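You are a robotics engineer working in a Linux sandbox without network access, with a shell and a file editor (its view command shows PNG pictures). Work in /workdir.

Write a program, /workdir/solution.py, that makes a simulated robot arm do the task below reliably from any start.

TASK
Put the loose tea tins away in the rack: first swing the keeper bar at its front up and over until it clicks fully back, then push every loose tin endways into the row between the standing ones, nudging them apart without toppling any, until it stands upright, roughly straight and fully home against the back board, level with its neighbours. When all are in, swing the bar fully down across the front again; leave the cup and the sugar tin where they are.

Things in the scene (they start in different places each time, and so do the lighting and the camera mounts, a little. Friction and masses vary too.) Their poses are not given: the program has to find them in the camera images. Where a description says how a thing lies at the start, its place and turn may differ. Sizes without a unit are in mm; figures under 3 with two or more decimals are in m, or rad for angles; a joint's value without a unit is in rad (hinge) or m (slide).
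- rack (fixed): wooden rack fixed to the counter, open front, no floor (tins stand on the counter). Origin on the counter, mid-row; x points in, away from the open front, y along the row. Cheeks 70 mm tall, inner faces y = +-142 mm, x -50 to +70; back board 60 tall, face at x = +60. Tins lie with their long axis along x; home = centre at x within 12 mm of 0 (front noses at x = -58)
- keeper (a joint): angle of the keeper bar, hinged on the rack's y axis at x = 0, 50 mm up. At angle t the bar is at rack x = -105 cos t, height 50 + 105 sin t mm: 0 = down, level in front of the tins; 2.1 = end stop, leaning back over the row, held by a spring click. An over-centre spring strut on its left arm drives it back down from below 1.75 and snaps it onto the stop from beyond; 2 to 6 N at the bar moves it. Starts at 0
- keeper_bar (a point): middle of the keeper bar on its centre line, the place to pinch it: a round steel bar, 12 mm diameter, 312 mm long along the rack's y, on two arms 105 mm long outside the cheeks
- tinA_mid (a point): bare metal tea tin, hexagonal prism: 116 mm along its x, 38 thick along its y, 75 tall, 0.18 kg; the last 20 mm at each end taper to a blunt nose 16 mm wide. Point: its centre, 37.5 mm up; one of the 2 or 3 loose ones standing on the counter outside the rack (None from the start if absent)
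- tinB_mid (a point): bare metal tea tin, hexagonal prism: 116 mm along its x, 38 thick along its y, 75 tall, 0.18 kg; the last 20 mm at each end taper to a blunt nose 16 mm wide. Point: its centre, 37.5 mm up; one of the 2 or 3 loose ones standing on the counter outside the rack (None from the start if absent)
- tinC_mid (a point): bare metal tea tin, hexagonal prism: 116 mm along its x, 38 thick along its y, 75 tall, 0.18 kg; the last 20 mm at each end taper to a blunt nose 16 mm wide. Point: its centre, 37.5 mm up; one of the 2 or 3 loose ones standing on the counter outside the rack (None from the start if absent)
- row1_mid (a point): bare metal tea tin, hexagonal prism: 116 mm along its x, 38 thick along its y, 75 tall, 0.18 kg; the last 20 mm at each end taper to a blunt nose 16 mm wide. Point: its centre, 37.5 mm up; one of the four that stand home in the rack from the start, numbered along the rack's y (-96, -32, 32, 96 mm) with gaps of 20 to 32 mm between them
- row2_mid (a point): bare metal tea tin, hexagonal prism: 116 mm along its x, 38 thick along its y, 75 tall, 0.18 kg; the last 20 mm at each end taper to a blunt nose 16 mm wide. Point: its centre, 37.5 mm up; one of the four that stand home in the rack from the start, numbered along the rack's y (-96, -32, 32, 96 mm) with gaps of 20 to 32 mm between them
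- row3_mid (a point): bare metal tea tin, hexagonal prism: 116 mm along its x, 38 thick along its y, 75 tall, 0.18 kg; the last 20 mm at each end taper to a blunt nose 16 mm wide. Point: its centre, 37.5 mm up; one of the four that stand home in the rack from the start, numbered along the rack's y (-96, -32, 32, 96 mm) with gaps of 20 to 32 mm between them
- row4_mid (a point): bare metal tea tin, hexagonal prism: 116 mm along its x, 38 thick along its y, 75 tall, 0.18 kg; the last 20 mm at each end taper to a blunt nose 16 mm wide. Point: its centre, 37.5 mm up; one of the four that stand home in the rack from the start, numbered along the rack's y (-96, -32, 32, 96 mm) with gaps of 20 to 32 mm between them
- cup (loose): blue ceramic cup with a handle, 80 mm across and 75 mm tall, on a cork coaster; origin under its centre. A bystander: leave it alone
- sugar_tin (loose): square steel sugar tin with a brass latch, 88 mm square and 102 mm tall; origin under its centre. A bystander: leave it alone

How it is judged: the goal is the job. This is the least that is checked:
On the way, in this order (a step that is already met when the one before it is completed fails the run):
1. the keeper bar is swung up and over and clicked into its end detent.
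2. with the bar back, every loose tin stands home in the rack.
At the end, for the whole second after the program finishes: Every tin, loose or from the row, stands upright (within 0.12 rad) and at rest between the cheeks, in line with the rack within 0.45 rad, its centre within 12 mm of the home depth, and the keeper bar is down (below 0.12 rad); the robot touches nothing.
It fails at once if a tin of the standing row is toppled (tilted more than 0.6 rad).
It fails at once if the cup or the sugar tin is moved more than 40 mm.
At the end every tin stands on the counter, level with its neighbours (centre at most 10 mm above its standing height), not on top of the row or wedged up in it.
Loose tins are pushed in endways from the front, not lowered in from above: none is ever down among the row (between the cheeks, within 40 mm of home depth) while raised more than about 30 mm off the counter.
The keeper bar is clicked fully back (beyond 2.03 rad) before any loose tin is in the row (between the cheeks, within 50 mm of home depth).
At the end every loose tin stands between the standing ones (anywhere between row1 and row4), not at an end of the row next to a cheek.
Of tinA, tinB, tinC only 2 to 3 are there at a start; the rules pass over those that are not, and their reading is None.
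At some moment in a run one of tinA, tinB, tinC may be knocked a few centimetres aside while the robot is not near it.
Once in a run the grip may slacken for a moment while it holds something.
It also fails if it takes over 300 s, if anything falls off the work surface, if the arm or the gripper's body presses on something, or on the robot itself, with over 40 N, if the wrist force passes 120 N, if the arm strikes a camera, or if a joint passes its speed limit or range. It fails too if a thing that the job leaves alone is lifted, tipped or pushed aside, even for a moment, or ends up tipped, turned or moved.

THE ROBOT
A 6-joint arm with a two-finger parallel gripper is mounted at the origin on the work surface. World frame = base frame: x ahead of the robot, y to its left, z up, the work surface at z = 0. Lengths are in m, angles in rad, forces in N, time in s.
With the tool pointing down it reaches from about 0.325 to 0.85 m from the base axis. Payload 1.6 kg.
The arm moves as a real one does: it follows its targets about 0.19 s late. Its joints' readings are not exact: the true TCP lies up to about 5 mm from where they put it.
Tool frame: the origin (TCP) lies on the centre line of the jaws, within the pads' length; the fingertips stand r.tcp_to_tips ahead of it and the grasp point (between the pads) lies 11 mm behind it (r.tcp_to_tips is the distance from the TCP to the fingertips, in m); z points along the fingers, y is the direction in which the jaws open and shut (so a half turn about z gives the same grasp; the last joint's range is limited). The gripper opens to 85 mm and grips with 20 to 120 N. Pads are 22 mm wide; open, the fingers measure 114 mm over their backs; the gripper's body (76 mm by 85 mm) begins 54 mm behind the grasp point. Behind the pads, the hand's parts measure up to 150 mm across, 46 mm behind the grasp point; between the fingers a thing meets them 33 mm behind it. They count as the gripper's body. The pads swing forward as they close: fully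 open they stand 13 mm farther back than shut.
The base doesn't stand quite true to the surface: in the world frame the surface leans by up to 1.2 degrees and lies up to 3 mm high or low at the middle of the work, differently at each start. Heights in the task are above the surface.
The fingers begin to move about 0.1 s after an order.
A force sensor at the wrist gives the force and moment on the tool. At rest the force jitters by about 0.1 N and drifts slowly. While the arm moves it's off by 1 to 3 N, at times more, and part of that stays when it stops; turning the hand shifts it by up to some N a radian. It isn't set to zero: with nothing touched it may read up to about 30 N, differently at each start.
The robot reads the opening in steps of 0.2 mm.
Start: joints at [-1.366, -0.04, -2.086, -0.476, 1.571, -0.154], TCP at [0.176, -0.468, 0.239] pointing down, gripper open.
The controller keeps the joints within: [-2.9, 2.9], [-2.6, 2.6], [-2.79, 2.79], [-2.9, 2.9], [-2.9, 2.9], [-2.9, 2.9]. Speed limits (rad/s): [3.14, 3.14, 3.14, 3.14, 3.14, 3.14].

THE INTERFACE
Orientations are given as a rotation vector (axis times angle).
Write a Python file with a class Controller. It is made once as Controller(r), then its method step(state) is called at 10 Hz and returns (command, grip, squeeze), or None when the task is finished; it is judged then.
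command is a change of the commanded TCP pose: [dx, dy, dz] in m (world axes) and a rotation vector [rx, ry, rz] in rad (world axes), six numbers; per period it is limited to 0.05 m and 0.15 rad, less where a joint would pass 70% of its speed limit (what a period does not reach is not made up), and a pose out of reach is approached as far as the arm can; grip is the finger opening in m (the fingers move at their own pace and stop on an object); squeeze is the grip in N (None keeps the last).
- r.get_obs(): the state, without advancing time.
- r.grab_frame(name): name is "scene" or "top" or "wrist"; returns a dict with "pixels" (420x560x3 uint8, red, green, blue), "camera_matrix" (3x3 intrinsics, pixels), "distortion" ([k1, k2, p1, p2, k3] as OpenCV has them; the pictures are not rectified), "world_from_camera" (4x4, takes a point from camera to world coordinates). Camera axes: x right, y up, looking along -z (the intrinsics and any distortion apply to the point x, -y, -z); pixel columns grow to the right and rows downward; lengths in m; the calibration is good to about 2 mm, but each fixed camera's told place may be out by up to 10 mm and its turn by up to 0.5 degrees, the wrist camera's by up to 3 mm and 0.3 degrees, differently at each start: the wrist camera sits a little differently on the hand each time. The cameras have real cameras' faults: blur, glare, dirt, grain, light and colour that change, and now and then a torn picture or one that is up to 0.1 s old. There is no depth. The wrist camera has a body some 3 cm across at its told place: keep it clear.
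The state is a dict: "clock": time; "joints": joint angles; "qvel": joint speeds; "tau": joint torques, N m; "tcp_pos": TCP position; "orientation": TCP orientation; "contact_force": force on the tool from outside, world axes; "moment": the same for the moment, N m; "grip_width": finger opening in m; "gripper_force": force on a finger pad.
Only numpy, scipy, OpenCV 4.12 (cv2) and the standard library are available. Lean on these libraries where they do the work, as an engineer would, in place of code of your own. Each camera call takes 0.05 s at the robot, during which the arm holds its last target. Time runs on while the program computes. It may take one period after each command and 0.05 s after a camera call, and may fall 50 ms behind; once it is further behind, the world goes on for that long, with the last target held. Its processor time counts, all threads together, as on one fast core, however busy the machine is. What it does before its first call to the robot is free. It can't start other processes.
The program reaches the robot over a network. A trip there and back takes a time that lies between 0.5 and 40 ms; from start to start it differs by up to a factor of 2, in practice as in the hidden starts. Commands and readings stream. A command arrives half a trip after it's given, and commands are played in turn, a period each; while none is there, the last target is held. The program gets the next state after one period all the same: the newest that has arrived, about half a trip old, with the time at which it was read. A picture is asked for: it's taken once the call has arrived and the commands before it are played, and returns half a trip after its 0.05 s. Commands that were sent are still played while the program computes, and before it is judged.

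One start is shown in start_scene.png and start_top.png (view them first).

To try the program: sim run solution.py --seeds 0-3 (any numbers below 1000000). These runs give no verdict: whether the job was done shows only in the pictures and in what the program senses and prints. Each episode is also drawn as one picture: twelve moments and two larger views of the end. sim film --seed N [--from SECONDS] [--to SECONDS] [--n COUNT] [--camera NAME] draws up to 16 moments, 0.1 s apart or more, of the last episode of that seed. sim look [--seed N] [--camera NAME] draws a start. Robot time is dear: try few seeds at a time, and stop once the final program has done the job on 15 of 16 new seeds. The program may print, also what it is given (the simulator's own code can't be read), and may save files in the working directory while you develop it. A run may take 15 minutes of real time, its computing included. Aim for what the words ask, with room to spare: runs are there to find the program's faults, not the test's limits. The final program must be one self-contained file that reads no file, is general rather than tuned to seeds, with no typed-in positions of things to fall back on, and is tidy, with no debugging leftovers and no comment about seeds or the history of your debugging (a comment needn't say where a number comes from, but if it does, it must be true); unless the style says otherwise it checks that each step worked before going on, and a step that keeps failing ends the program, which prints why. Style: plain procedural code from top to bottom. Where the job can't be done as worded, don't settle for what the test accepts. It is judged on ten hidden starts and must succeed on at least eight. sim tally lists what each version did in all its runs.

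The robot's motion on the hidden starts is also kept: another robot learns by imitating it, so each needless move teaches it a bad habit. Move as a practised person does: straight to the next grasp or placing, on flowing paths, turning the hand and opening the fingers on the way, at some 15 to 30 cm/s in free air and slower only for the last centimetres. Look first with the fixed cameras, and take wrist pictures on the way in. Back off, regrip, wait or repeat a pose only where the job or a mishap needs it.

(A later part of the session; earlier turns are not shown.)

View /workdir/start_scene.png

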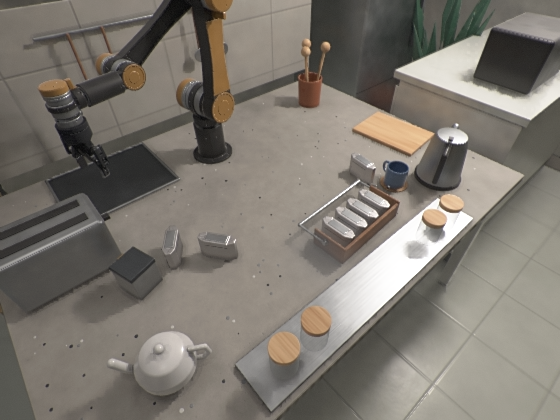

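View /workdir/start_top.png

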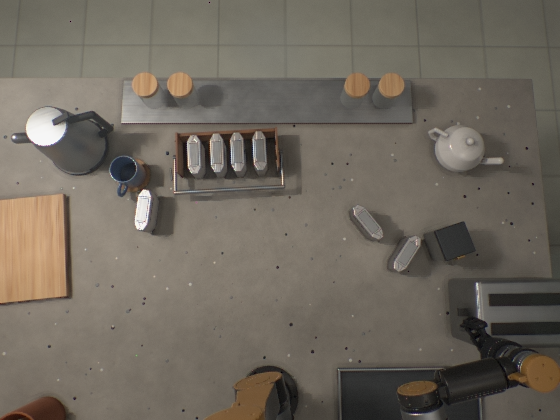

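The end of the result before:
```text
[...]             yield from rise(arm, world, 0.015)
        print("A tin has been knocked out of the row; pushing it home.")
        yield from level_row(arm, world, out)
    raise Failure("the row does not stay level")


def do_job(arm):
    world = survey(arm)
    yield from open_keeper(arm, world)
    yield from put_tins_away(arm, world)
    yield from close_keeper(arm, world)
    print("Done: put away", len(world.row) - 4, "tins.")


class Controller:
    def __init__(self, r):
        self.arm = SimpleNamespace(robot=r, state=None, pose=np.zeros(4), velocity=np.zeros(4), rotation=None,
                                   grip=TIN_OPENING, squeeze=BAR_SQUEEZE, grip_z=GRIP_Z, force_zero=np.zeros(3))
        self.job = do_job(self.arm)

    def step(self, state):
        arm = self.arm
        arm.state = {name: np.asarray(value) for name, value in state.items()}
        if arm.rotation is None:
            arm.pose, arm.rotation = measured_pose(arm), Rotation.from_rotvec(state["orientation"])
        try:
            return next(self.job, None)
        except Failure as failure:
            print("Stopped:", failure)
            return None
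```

```bash
cd /workdir/dev; python3 - <<'E'
s=open('main.py').read()
def rep(a,b):
    global s
    assert a in s,a
    s=s.replace(a,b)
rep("MIN_REACH = 0.325\n","MIN_REACH = 0.325\nWORKSPACE = np.array([0.53, 0, 0, 0])   # the middle of the area in front of the arm that is searched\n")
rep("np.array([0.53, 0, 0, 0]), (0.32","WORKSPACE, (0.32")
rep("np.array([0.53, 0, CUP_HEIGHT, 0])","WORKSPACE + [0, 0, CUP_HEIGHT, 0]")
rep("np.array([0.53, 0, SUGAR_HEIGHT, 0])","WORKSPACE + [0, 0, SUGAR_HEIGHT, 0]")
rep('''    across, along = (np.diff(sample(frame["light"], project(frame, points[:, None] + [[-0.002], [0.002]] * d[:, None])))[:, 0]
                     for d in (normals, tangents))
''','''    pairs = (points[:, None] + [[-0.002], [0.002]] * direction[:, None] for direction in (normals, tangents))
    across, along = (np.diff(sample(frame["light"], project(frame, pair)))[:, 0] for pair in pairs)
''')
rep('''    and are expected within about spread. Returns them, and the share of the edges found.''','''    and are expected within about spread. Each round looks for edges within its reach, in pixels.
    Returns the parameters, and the share of the edges found.''')
rep('''        for square in find_shape(first, SUGAR, window, (0.3, 0.7), np.arange(24) * np.pi / 48, 0.003, signed=False)[:12]:
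''','''        squares = find_shape(first, SUGAR, window, (0.3, 0.7), np.arange(24) * np.pi / 48, 0.003, signed=False)
        for square in squares[:12]:
''')
rep('''"""Carry the held tin to the row, slide it in as far as the fingers can go, and let go; returns whether it got there.''','''"""Carry the held tin to the row, slide it in as far as the fingers can go and let go; returns whether it did.''')
rep("def rise(arm, world, blend=0.03):","def rise(arm, world, blend):")
rep('''def inside_rack(rack, tin, front):
''','''def inside_rack(rack, tin, front):
    """Whether a pose lies in the rack, or less than `front` ahead of its middle."""
''')
rep('''def grasp_room(hand, low_map, high_map):
''','''def grasp_room(hand, low_map, high_map):
    """The room around the open hand at a grasp."""
''')
rep('''    options = list(itertools.product(pulls, (0.04, 0.25 * span + 0.01, 0.5 * span + 0.03), ((0, 0.9), (0, 0.55), (0.35, 0.92))))
''','''    runs = (0.04, 0.25 * span + 0.01, 0.5 * span + 0.03)
    options = itertools.product(pulls, runs, ((0, 0.9), (0, 0.55), (0.35, 0.92)))
''')
rep('''    return distance_map([rack, world.cup, world.sugar] + tins), distance_map([keeper, world.sugar]), distance_map([keeper])''','''    low = [rack, world.cup, world.sugar] + tins
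    return distance_map(low), distance_map([keeper, world.sugar]), distance_map([keeper])''')
rep('''    needed = np.minimum(0.014,''','''    # Near its two ends a way may be as tight as they are.
    needed = np.minimum(0.014,''')
rep('''def hand_over(pose, forward, z, heading=0.0):''','''def hand_over(pose, forward, z, heading=0.0):''')
rep('''def look_at_tin(arm, pose, reach):''','''def look_at_tin(arm, pose, reach):''')
open('main.py','w').write(s)
E
grep -v '#DBG' main.py > ../solution.py; awk 'length>120{print FILENAME": "FNR}' ../solution.py; sed -n '/^def survey/,/^def come_down/p' ../solution.py
```

```text
def survey(arm):
    """Find everything with the fixed cameras."""
    for _ in range(3):
        top, side = picture(arm, "top", 3), picture(arm, "scene")
        tins = scan_for_tins(top, side)
        found = find_row(tins)
        if found and len(tins) >= 6:
            break
    if not found or len(tins) < 5:
        raise Failure("the top camera does not show the row and loose tins")
    rack, chosen = found
    cup, sugar = find_bystanders(top, side, rack)
    row = [np.array([0, to_local(rack, tins[i])[1], 0, 0]) for i in chosen]
    loose = [tin for tin in tins if not inside_rack(rack, tin, BAR_ARM + 0.02)][:3]
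    return SimpleNamespace(rack=rack, rack_from_top=rack.copy(), row=row, loose=loose, cup=cup, sugar=sugar,
                           gaps=[0, 1, 2])


def in_rack(world, pose):
    return np.r_[to_world(world.rack, pose[:3]), world.rack[3] + pose[3]]


def adopt_rack(world, rack):
    """Take the wrist camera's rack pose, and correct the top camera's other findings with it."""
    shift = rack - world.rack
    shift[3] = 0
    world.loose = [tin + shift for tin in world.loose]
    world.cup, world.sugar = world.cup + shift[:2], world.sugar + shift[:2]
    world.rack = rack


def look_at_row(arm, world, rack):
    """The rack's pose from a wrist picture of the untouched row, or None."""
    frame = picture(arm, "wrist")
    centres = np.array([tin[:3] for tin in world.row])
    shifts = []
    for centre in to_world(rack, centres):
        if sample(frame["clear"], project(frame, centre + [0, 0, TIN_HEIGHT])[None, None]) > 0:
            lid = find_lids(frame, np.r_[centre, rack[3]], (0.028, 0.028), [0], 0.002)[0]
            shifts.append((lid[4], lid[:3] - centre))
    if not shifts:
        return None
    start = rack + np.r_[max(shifts, key=lambda s: s[0])[1], 0]
    points = np.vstack([at_height(LID_POINTS, TIN_HEIGHT) + centre for centre in centres])

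    def place(p, model):
        return to_world(start + p[:4], model + np.outer(model[:, 1], [0, 0, p[4]]))

    change, share = fit_edges(frame, place, points, np.tile(LID_NORMALS, (4, 1)),
                              [0.005, 0.005, 0.008, 0.01, 0.005], (9, 5, 3, 2))
    return start + change[:4] if share > 0.4 else None


def look_at_tin(arm, pose, reach):
    """The pose of the tin standing within reach of `pose`, from a wrist picture, or None."""
    frame = picture(arm, "wrist")
    angles = np.arange(-9, 10) * 0.07 if reach < 0.04 else np.arange(-22, 23) * 0.07
    # Close up, a lid may be no brighter than the counter and show only as an outline.
    lid = find_lids(frame, pose, (reach, reach), angles, 0.0015, signed=False)[0]
    pose, share = fit_tin(frame, lid, 0.008)
    return pose if lid[4] > 0.5 and share > 0.45 else None


def update_loose(world, frame, held=None):
    """Follow loose tins that have been knocked aside; one hidden by the arm keeps its pose."""
    shift = np.r_[world.rack[:3] - world.rack_from_top[:3], 0]
    seen = [tin + shift for tin in scan_for_tins(frame) if not inside_rack(world.rack, tin + shift, 0.075)]
    seen = [tin for tin in seen if held is None or np.linalg.norm(tin[:2] - held[:2]) > 0.03]
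    pairs = sorted((np.linalg.norm(new[:2] - old[:2]), i, j)
                   for i, old in enumerate(world.loose) for j, new in enumerate(seen))
    old_left, new_left = set(range(len(world.loose))), set(range(len(seen)))
    for distance, i, j in pairs:
        if distance < 0.13 and i in old_left and j in new_left:
            world.loose[i] = seen[j]
            old_left.remove(i)
            new_left.remove(j)
    unclaimed = len(world.gaps) - len(world.loose) - (held is not None)
    world.loose += [seen[j] for j in sorted(new_left) if min(likeness(frame, seen[j] - shift)) > 0.6][:unclaimed]


def inside_rack(rack, tin, front):
    """Whether a pose lies in the rack, or less than `front` ahead of its middle."""
    x, y, _ = to_local(rack, tin)
    return -front < x < 0.08 and abs(y) < BAR_HALF


def update_row(world, frame):
    """Measure those tins of the row that show an end in a top or wrist picture."""
    from_top = frame["camera"] == "top"
    rack, reaches = (world.rack_from_top, (2, 1.5)) if from_top else (world.rack, (4, 2, 2))
    for i, tin in enumerate(world.row):
        window = np.r_[to_world(rack, [-0.034, tin[1], 0]), rack[3]]
        lid = find_lids(frame, window, (0.040, 0.015), np.arange(-6, 7) * 0.06, 0.002)[0]
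        pose = fit_tin(frame, lid, 0, reaches)[0]
        x, y, _ = to_local(rack, pose)
        ends = likeness(frame, pose)
        # From above, a part of the arm can pass for one end of a tin that stands out, but not for both.
        sure = min(ends) if from_top and x < STANDS_OUT else max(ends)
        if lid[4] > 0.22 and sure > 0.5:
            world.row[i] = np.array([x, y, 0, pose[3] - rack[3]])


def standing_out(world):
    """The index of the tin that stands farthest out of the row, or None if all are home."""
    index = int(np.argmin([tin[0] for tin in world.row]))
    return index if world.row[index][0] < STANDS_OUT else None


def check_row(arm, world, camera):
    """The index of a tin that stands out of the row in two pictures running, or None."""
    for _ in range(2):
        update_row(world, picture(arm, camera))
        if standing_out(world) is None:
            break
    return standing_out(world)


# ---------------------------------------------------------------- planning

MAP_CELL, MAP_CORNER, MAP_SHAPE = 0.004, np.array([0.0, -0.9]), (250, 450)


def distance_map(polygons):
    free = np.full(MAP_SHAPE, 255, np.uint8)
    for polygon in polygons:
        cv2.fillPoly(free, [np.round((polygon - MAP_CORNER) / MAP_CELL)[:, ::-1].astype(np.int32)], 0)
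    return cv2.distanceTransform(free, cv2.DIST_L2, 5) * MAP_CELL


def obstacle_maps(world, others):
    """Distances to what is in the way of the fingers, of the wider hand above them, and to the raised keeper."""
    def on_rack(polygon):
        return turn(polygon, world.rack[3]) + world.rack[:2]

    keeper = on_rack(box(0.010, 0.065, -BAR_HALF - 0.006, BAR_HALF + 0.020))
    rack = on_rack(box(-TIN_HALF, 0.070, -BAR_HALF - 0.006, BAR_HALF + 0.020))
    tins = [turn(TIN, tin[3]) + tin[:2] for tin in others + [in_rack(world, t) for t in world.row]]
    low = [rack, world.cup, world.sugar] + tins
    return distance_map(low), distance_map([keeper, world.sugar]), distance_map([keeper])


def clearance(distances, hands, shape):
    """Least distance from points fixed to the hand to the obstacles, for hand poses (..., 4)."""
    spots = (hands[..., :2] @ [1, 1j])[..., None] + np.exp(1j * hands[..., 3:]) * (shape @ [1, 1j])
    rows = np.clip((spots.real - MAP_CORNER[0]) / MAP_CELL + 0.5, 0, MAP_SHAPE[0] - 1).astype(int)
    columns = np.clip((spots.imag - MAP_CORNER[1]) / MAP_CELL + 0.5, 0, MAP_SHAPE[1] - 1).astype(int)
    return distances[rows, columns].min(-1)


OPEN_FINGERS = outline(box(-0.014, 0.014, -0.048, 0.048), 0.012)[0]
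WIDE_HAND = outline(box(-0.020, 0.020, -0.064, 0.064), 0.04)[0]
HELD_TIN = np.vstack([TIN, [[0, 0.019], [0, -0.019]], box(-0.039, -0.011, -0.038, 0.038)]) + [GRIP_BACK, 0]


def hand_over(pose, forward, z, heading=0.0):
    """The hand pose at a height over a point on a thing's x axis."""
    return np.r_[to_world(pose, [forward, 0, z]), pose[3] + heading]


def curves(start, end, pulls, runs, turns, count):
    """Cubic curves that leave by `pulls` and arrive along the end's heading; each turns within a part of its way."""
    u = np.linspace(0, 1, count)[:, None]
    second = end[:2] - runs[:, None] * turn([1, 0], end[3])
    xy = ((1 - u) ** 3 * start[:2] + 3 * u * (1 - u) ** 2 * (start[:2] + pulls)[:, None]
          + 3 * u * u * (1 - u) * second[:, None] + u ** 3 * end[:2])
    part = np.clip((u - turns[:, None, :1]) / np.diff(turns)[:, None], 0, 1)
    heading = start[3] + (end[3] - start[3]) * part * part * (3 - 2 * part)
    way = np.cumsum(np.linalg.norm(np.diff(xy, axis=1, prepend=xy[:, :1]), axis=2), 1)[..., None]
    return np.concatenate([xy, start[2] + (end[2] - start[2]) * way / way[:, -1:], heading], 2)


def plan_carry(start, end, low_map, high_map):
    """The shortest smooth way for a held tin that keeps clear of the maps' obstacles: (cost, path) or None."""
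    span = np.linalg.norm(end[:2] - start[:2])
    direct = (end[:2] - start[:2]) / 3
    pulls = [direct] + [turn([size, 0], a) for size in (0.12, 0.26, 0.42) for a in np.arange(12) * np.pi / 6]
    runs = (0.04, 0.25 * span + 0.01, 0.5 * span + 0.03)
    options = itertools.product(pulls, runs, ((0, 0.9), (0, 0.55), (0.35, 0.92)))
    pulls, runs, turns = (np.array(column) for column in zip(*options))
    paths = curves(start, end, pulls, runs, turns, 26)
    room = np.minimum(clearance(low_map, paths, HELD_TIN), clearance(high_map, paths, WIDE_HAND) + 0.010)
    # Near its two ends a way may be as tight as they are.
    needed = np.minimum(0.014, np.minimum(room[:, :1] - 0.003 + np.arange(26) * 0.002,
                                          room[:, -1:] - 0.005 + np.arange(26)[::-1] * 0.002))
    radius = np.linalg.norm(paths[..., :2], axis=2)
    # Other kitchen things stand farther out than the tins, so neither hand nor nose may swing outward.
    nose = paths[..., :2] + (GRIP_BACK + TIN_HALF) * np.stack([np.cos(paths[..., 3]), np.sin(paths[..., 3])], -1)
    extent = np.maximum(np.abs(paths[..., :2]), np.abs(nose))
    good = ((room >= needed) & (room > 0) & (radius > min(MIN_REACH, radius[0, 0], radius[0, -1]) - 0.005)
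            & (extent < np.maximum(extent[0, 0], extent[0, -1]) + 0.015).all(2)).all(1)
    if not good.any():
        return None
    steps = np.diff(paths, axis=1) * METRIC
    bends = np.abs(wrap(np.diff(np.arctan2(steps[..., 1], steps[..., 0])))).sum(1)
    cost = np.linalg.norm(steps, axis=2).sum(1) + 0.02 * bends + 0.5 * np.maximum(0.03 - room, 0).sum(1)
    k = np.where(good, cost, np.inf).argmin()
    return cost[k], curves(start, end, pulls[k:k + 1], runs[k:k + 1], turns[k:k + 1], 80)[0]


def plan_slot(world, tin, to_come):
    """Where a tin goes: (gap number, index in the row, y at which its nose enters, final y).

    When the row is to be full the middle gap is filled first: entered last, it would have to
    shift three slanted tins on either side, which lock against the cheeks.
    """
    full = to_come + 1 == len(world.gaps)
    side = to_local(world.rack, tin)[1]
    gap = min(world.gaps, key=lambda g: ((g == 1) != full, (1 - g) * side))
    index = gap + 1 + sum(g not in world.gaps for g in range(gap))
    left, right = world.row[index - 1], world.row[index]
    final = (left[1] + right[1]) / 2
    if full:
        # Alongside the inner neighbour, so that only the outer one has to give way.
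        final = (right[1] - TIN_WIDTH, final, left[1] + TIN_WIDTH)[gap]
        place = (gap - 1) * 2 * TIN_WIDTH
        final = np.clip(final, place - 0.003, place + 0.003)
    noses = [t[1] - TIN_HALF * np.sin(t[3]) for t in (left, right)]
    play = max((noses[1] - noses[0]) / 2 - NOSE_WIDTH - 0.010, 0)
    return gap, index, np.clip(final, np.mean(noses) - play, np.mean(noses) + play), final


def add_to_row(world, gap, index, y):
    """Note a new tin in the row, and shift its neighbours as it will have shifted them."""
    world.gaps.remove(gap)
    world.row.insert(index, np.array([RELEASE_X, y, 0, 0]))
    for i in range(index + 1, len(world.row)):
        world.row[i][1] = max(world.row[i][1], world.row[i - 1][1] + TIN_WIDTH)
    for i in range(index - 1, -1, -1):
        world.row[i][1] = min(world.row[i][1], world.row[i + 1][1] - TIN_WIDTH)


def hand_for_tin(arm, world, x, y, lift):
    """The hand pose that puts a held tin's centre at a place in the rack."""
    return in_rack(world, np.array([x - GRIP_BACK, y, arm.grip_z + lift, 0]))


def line_up(arm, world, entry):
    """The hand pose with a held tin's nose just short of the row, and of any tin knocked out of it."""
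    out = standing_out(world)
    return hand_for_tin(arm, world, LINE_UP_X + (0 if out is None else world.row[out][0]), entry, 0.006)


def grasp_room(hand, low_map, high_map):
    """The room around the open hand at a grasp."""
    return min(clearance(low_map, hand, OPEN_FINGERS), clearance(high_map, hand, WIDE_HAND) + 0.008)


def choose_tin(arm, world):
    """The index of the tin to fetch next, and its pose with x along the end that will lead."""
    options = []
    for i, tin in enumerate(world.loose):
        low_map, high_map, _ = obstacle_maps(world, world.loose[:i] + world.loose[i + 1:])
        entry = plan_slot(world, tin, len(world.loose) - 1)[2]
        end = line_up(arm, world, entry)
        blocked = clearance(low_map, end, HELD_TIN) < 0.006
        bearing = np.arctan2(tin[1], tin[0])
        for flip in (0, np.pi):
            pose = np.r_[tin[:3], bearing + wrap(tin[3] + flip - bearing)]
            hand = hand_over(pose, -GRIP_BACK, GRIP_Z)
            if abs(pose[3] - bearing) > WRIST_TURN:
                continue
            carry = plan_carry(hand, end, low_map, high_map)
            cost = (distance_to(arm.pose, hand) + 60 * max(0.014 - grasp_room(hand, low_map, high_map), 0)
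                    + (carry[0] if carry else 1.0 + distance_to(hand, end)) + 5 * blocked)
            options.append((cost, i, pose))
    return min(options, key=lambda option: option[0])[1:]


def way_along(path):
    return np.r_[0, np.cumsum(np.linalg.norm(np.diff(path, axis=0) * METRIC, axis=1))]


def rounded(path):
    """The path in even steps, with its corners rounded."""
    way = way_along(path)
    even = np.linspace(0, way[-1], int(way[-1] / 0.003) + 2)
    path = np.stack([np.interp(even, way, column) for column in path.T], 1)
    padded = np.pad(path, ((16, 16), (0, 0)), "reflect", reflect_type="odd")
    return ndimage.gaussian_filter1d(padded, 3, axis=0)[16:-16]


def way_to_row(world, start, end):
    """A held tin's way to the line-up: just above the counter where there is room, else over the things."""
    low_map, high_map, keeper_map = obstacle_maps(world, world.loose)
    if distance_to(start, end) < 0.09:
        return np.array([start, end])
    carry = plan_carry(start, end, low_map, high_map)
    if carry:
        path = carry[1]
        way = way_along(path)
        path[:, 2] += np.interp(way, [0, 0.008, way[-1] / 2, way[-1]], [0, 0.008, 0.008, 0])
        return path
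    carry = plan_carry(start, end, keeper_map, distance_map([]))
    lift = [0, 0, 0.125 if carry else 0.170, 0]
    return np.vstack([start, (carry[1] if carry else np.array([start, end])) + lift, end])


# ------------------------------------------------------------------ motion

def hand_rotation(heading):
    return Rotation.from_euler("xz", [np.pi, heading])


def measured_pose(arm):
    axes = Rotation.from_rotvec(arm.state["orientation"]).as_matrix()
    return np.r_[arm.state["tcp_pos"], arm.pose[3] + wrap(np.arctan2(axes[1, 0], axes[0, 0]) - arm.pose[3])]


def command(arm, pose):
    """One period: move the commanded pose to `pose`."""
    rotation = hand_rotation(pose[3])
    change = np.r_[pose[:3] - arm.pose[:3], (rotation * arm.rotation.inv()).as_rotvec()]
    arm.velocity = (pose - arm.pose) * METRIC / PERIOD
    arm.pose, arm.rotation = np.array(pose), rotation
    yield change, arm.grip, arm.squeeze


def stopping_speed(distance):
    half_step = ACCELERATION * PERIOD / 2
    return min(np.sqrt(2 * ACCELERATION * distance + half_step ** 2) - half_step, distance / PERIOD)


def steer(arm, goal, speed):
    """One period towards a goal, within the limits of speed and acceleration."""
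    way = (goal - arm.pose) * METRIC
    distance = np.linalg.norm(way) + 1e-9
    change = way / distance * min(speed, stopping_speed(distance)) - arm.velocity
    change *= min(1, 1.4 * ACCELERATION * PERIOD / (np.linalg.norm(change) + 1e-9))
    yield from command(arm, arm.pose + (arm.velocity + change) * PERIOD / METRIC)


def glide(arm, goal, speed, blend=0.0003):
    """Head for a goal until within `blend` of it; the next move rounds the corner."""
    while distance_to(arm.pose, goal) > blend:
        yield from steer(arm, goal, speed)


def timed(path, speeds):
    """One pose per period along a dense path, from rest to rest, slower in its bends."""
    steps = np.diff(path, axis=0) * METRIC
    lengths = np.linalg.norm(steps, axis=1) + 1e-9
    bend = np.linalg.norm(np.diff(steps / lengths[:, None], axis=0), axis=1) / lengths[1:]
    speed = np.minimum(speeds, np.r_[0, np.maximum(np.sqrt(ACCELERATION / (bend + 1e-6)), SLOW), 0])
    for i in range(1, len(path)):
        speed[i] = min(speed[i], np.sqrt(speed[i - 1] ** 2 + 2 * ACCELERATION * lengths[i - 1]))
    for i in range(len(path) - 2, -1, -1):
        speed[i] = min(speed[i], np.sqrt(speed[i + 1] ** 2 + 2 * ACCELERATION * lengths[i]))
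    times = np.r_[0, np.cumsum(2 * lengths / (speed[1:] + speed[:-1]))]
    ticks = np.linspace(0, times[-1], int(np.ceil(times[-1] / PERIOD)) + 1)[1:]
    return np.stack([np.interp(ticks, times, column) for column in path.T], 1)


def wait(arm, periods):
    for _ in range(periods):
        yield from command(arm, arm.pose)


def pinch(arm, width, squeeze):
    """Close the fingers; returns whether they met something of about that width."""
    arm.grip, arm.squeeze = 0.0, squeeze
    for _ in range(12):
        yield from wait(arm, 1)
        now = arm.state["grip_width"]
        if arm.state["gripper_force"] > 0.4 * squeeze and now < width + 0.010 or now < width - 0.005:
            break
    return holding(arm, width)


def holding(arm, width):
    return width - 0.005 < arm.state["grip_width"] < width + 0.010


def let_go(arm, opening, clear):
    """Open the fingers, waiting only until they are `clear` apart."""
    arm.grip = opening
    for _ in range(10):
        yield from wait(arm, 1)
        if arm.state["grip_width"] > clear:
            break


def force(arm, world):
    """The force on the hand along the rack's axes, relative to the last zeroing."""
    return turn_level(arm.state["contact_force"] - arm.force_zero, -world.rack[3])


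def recoil(arm, goal):
    """Take the load off at once: one period straight to a nearby pose, then at rest."""
    yield from command(arm, goal)
    arm.velocity = np.zeros(4)


def come_down(arm, pose, hand_at, look):
```

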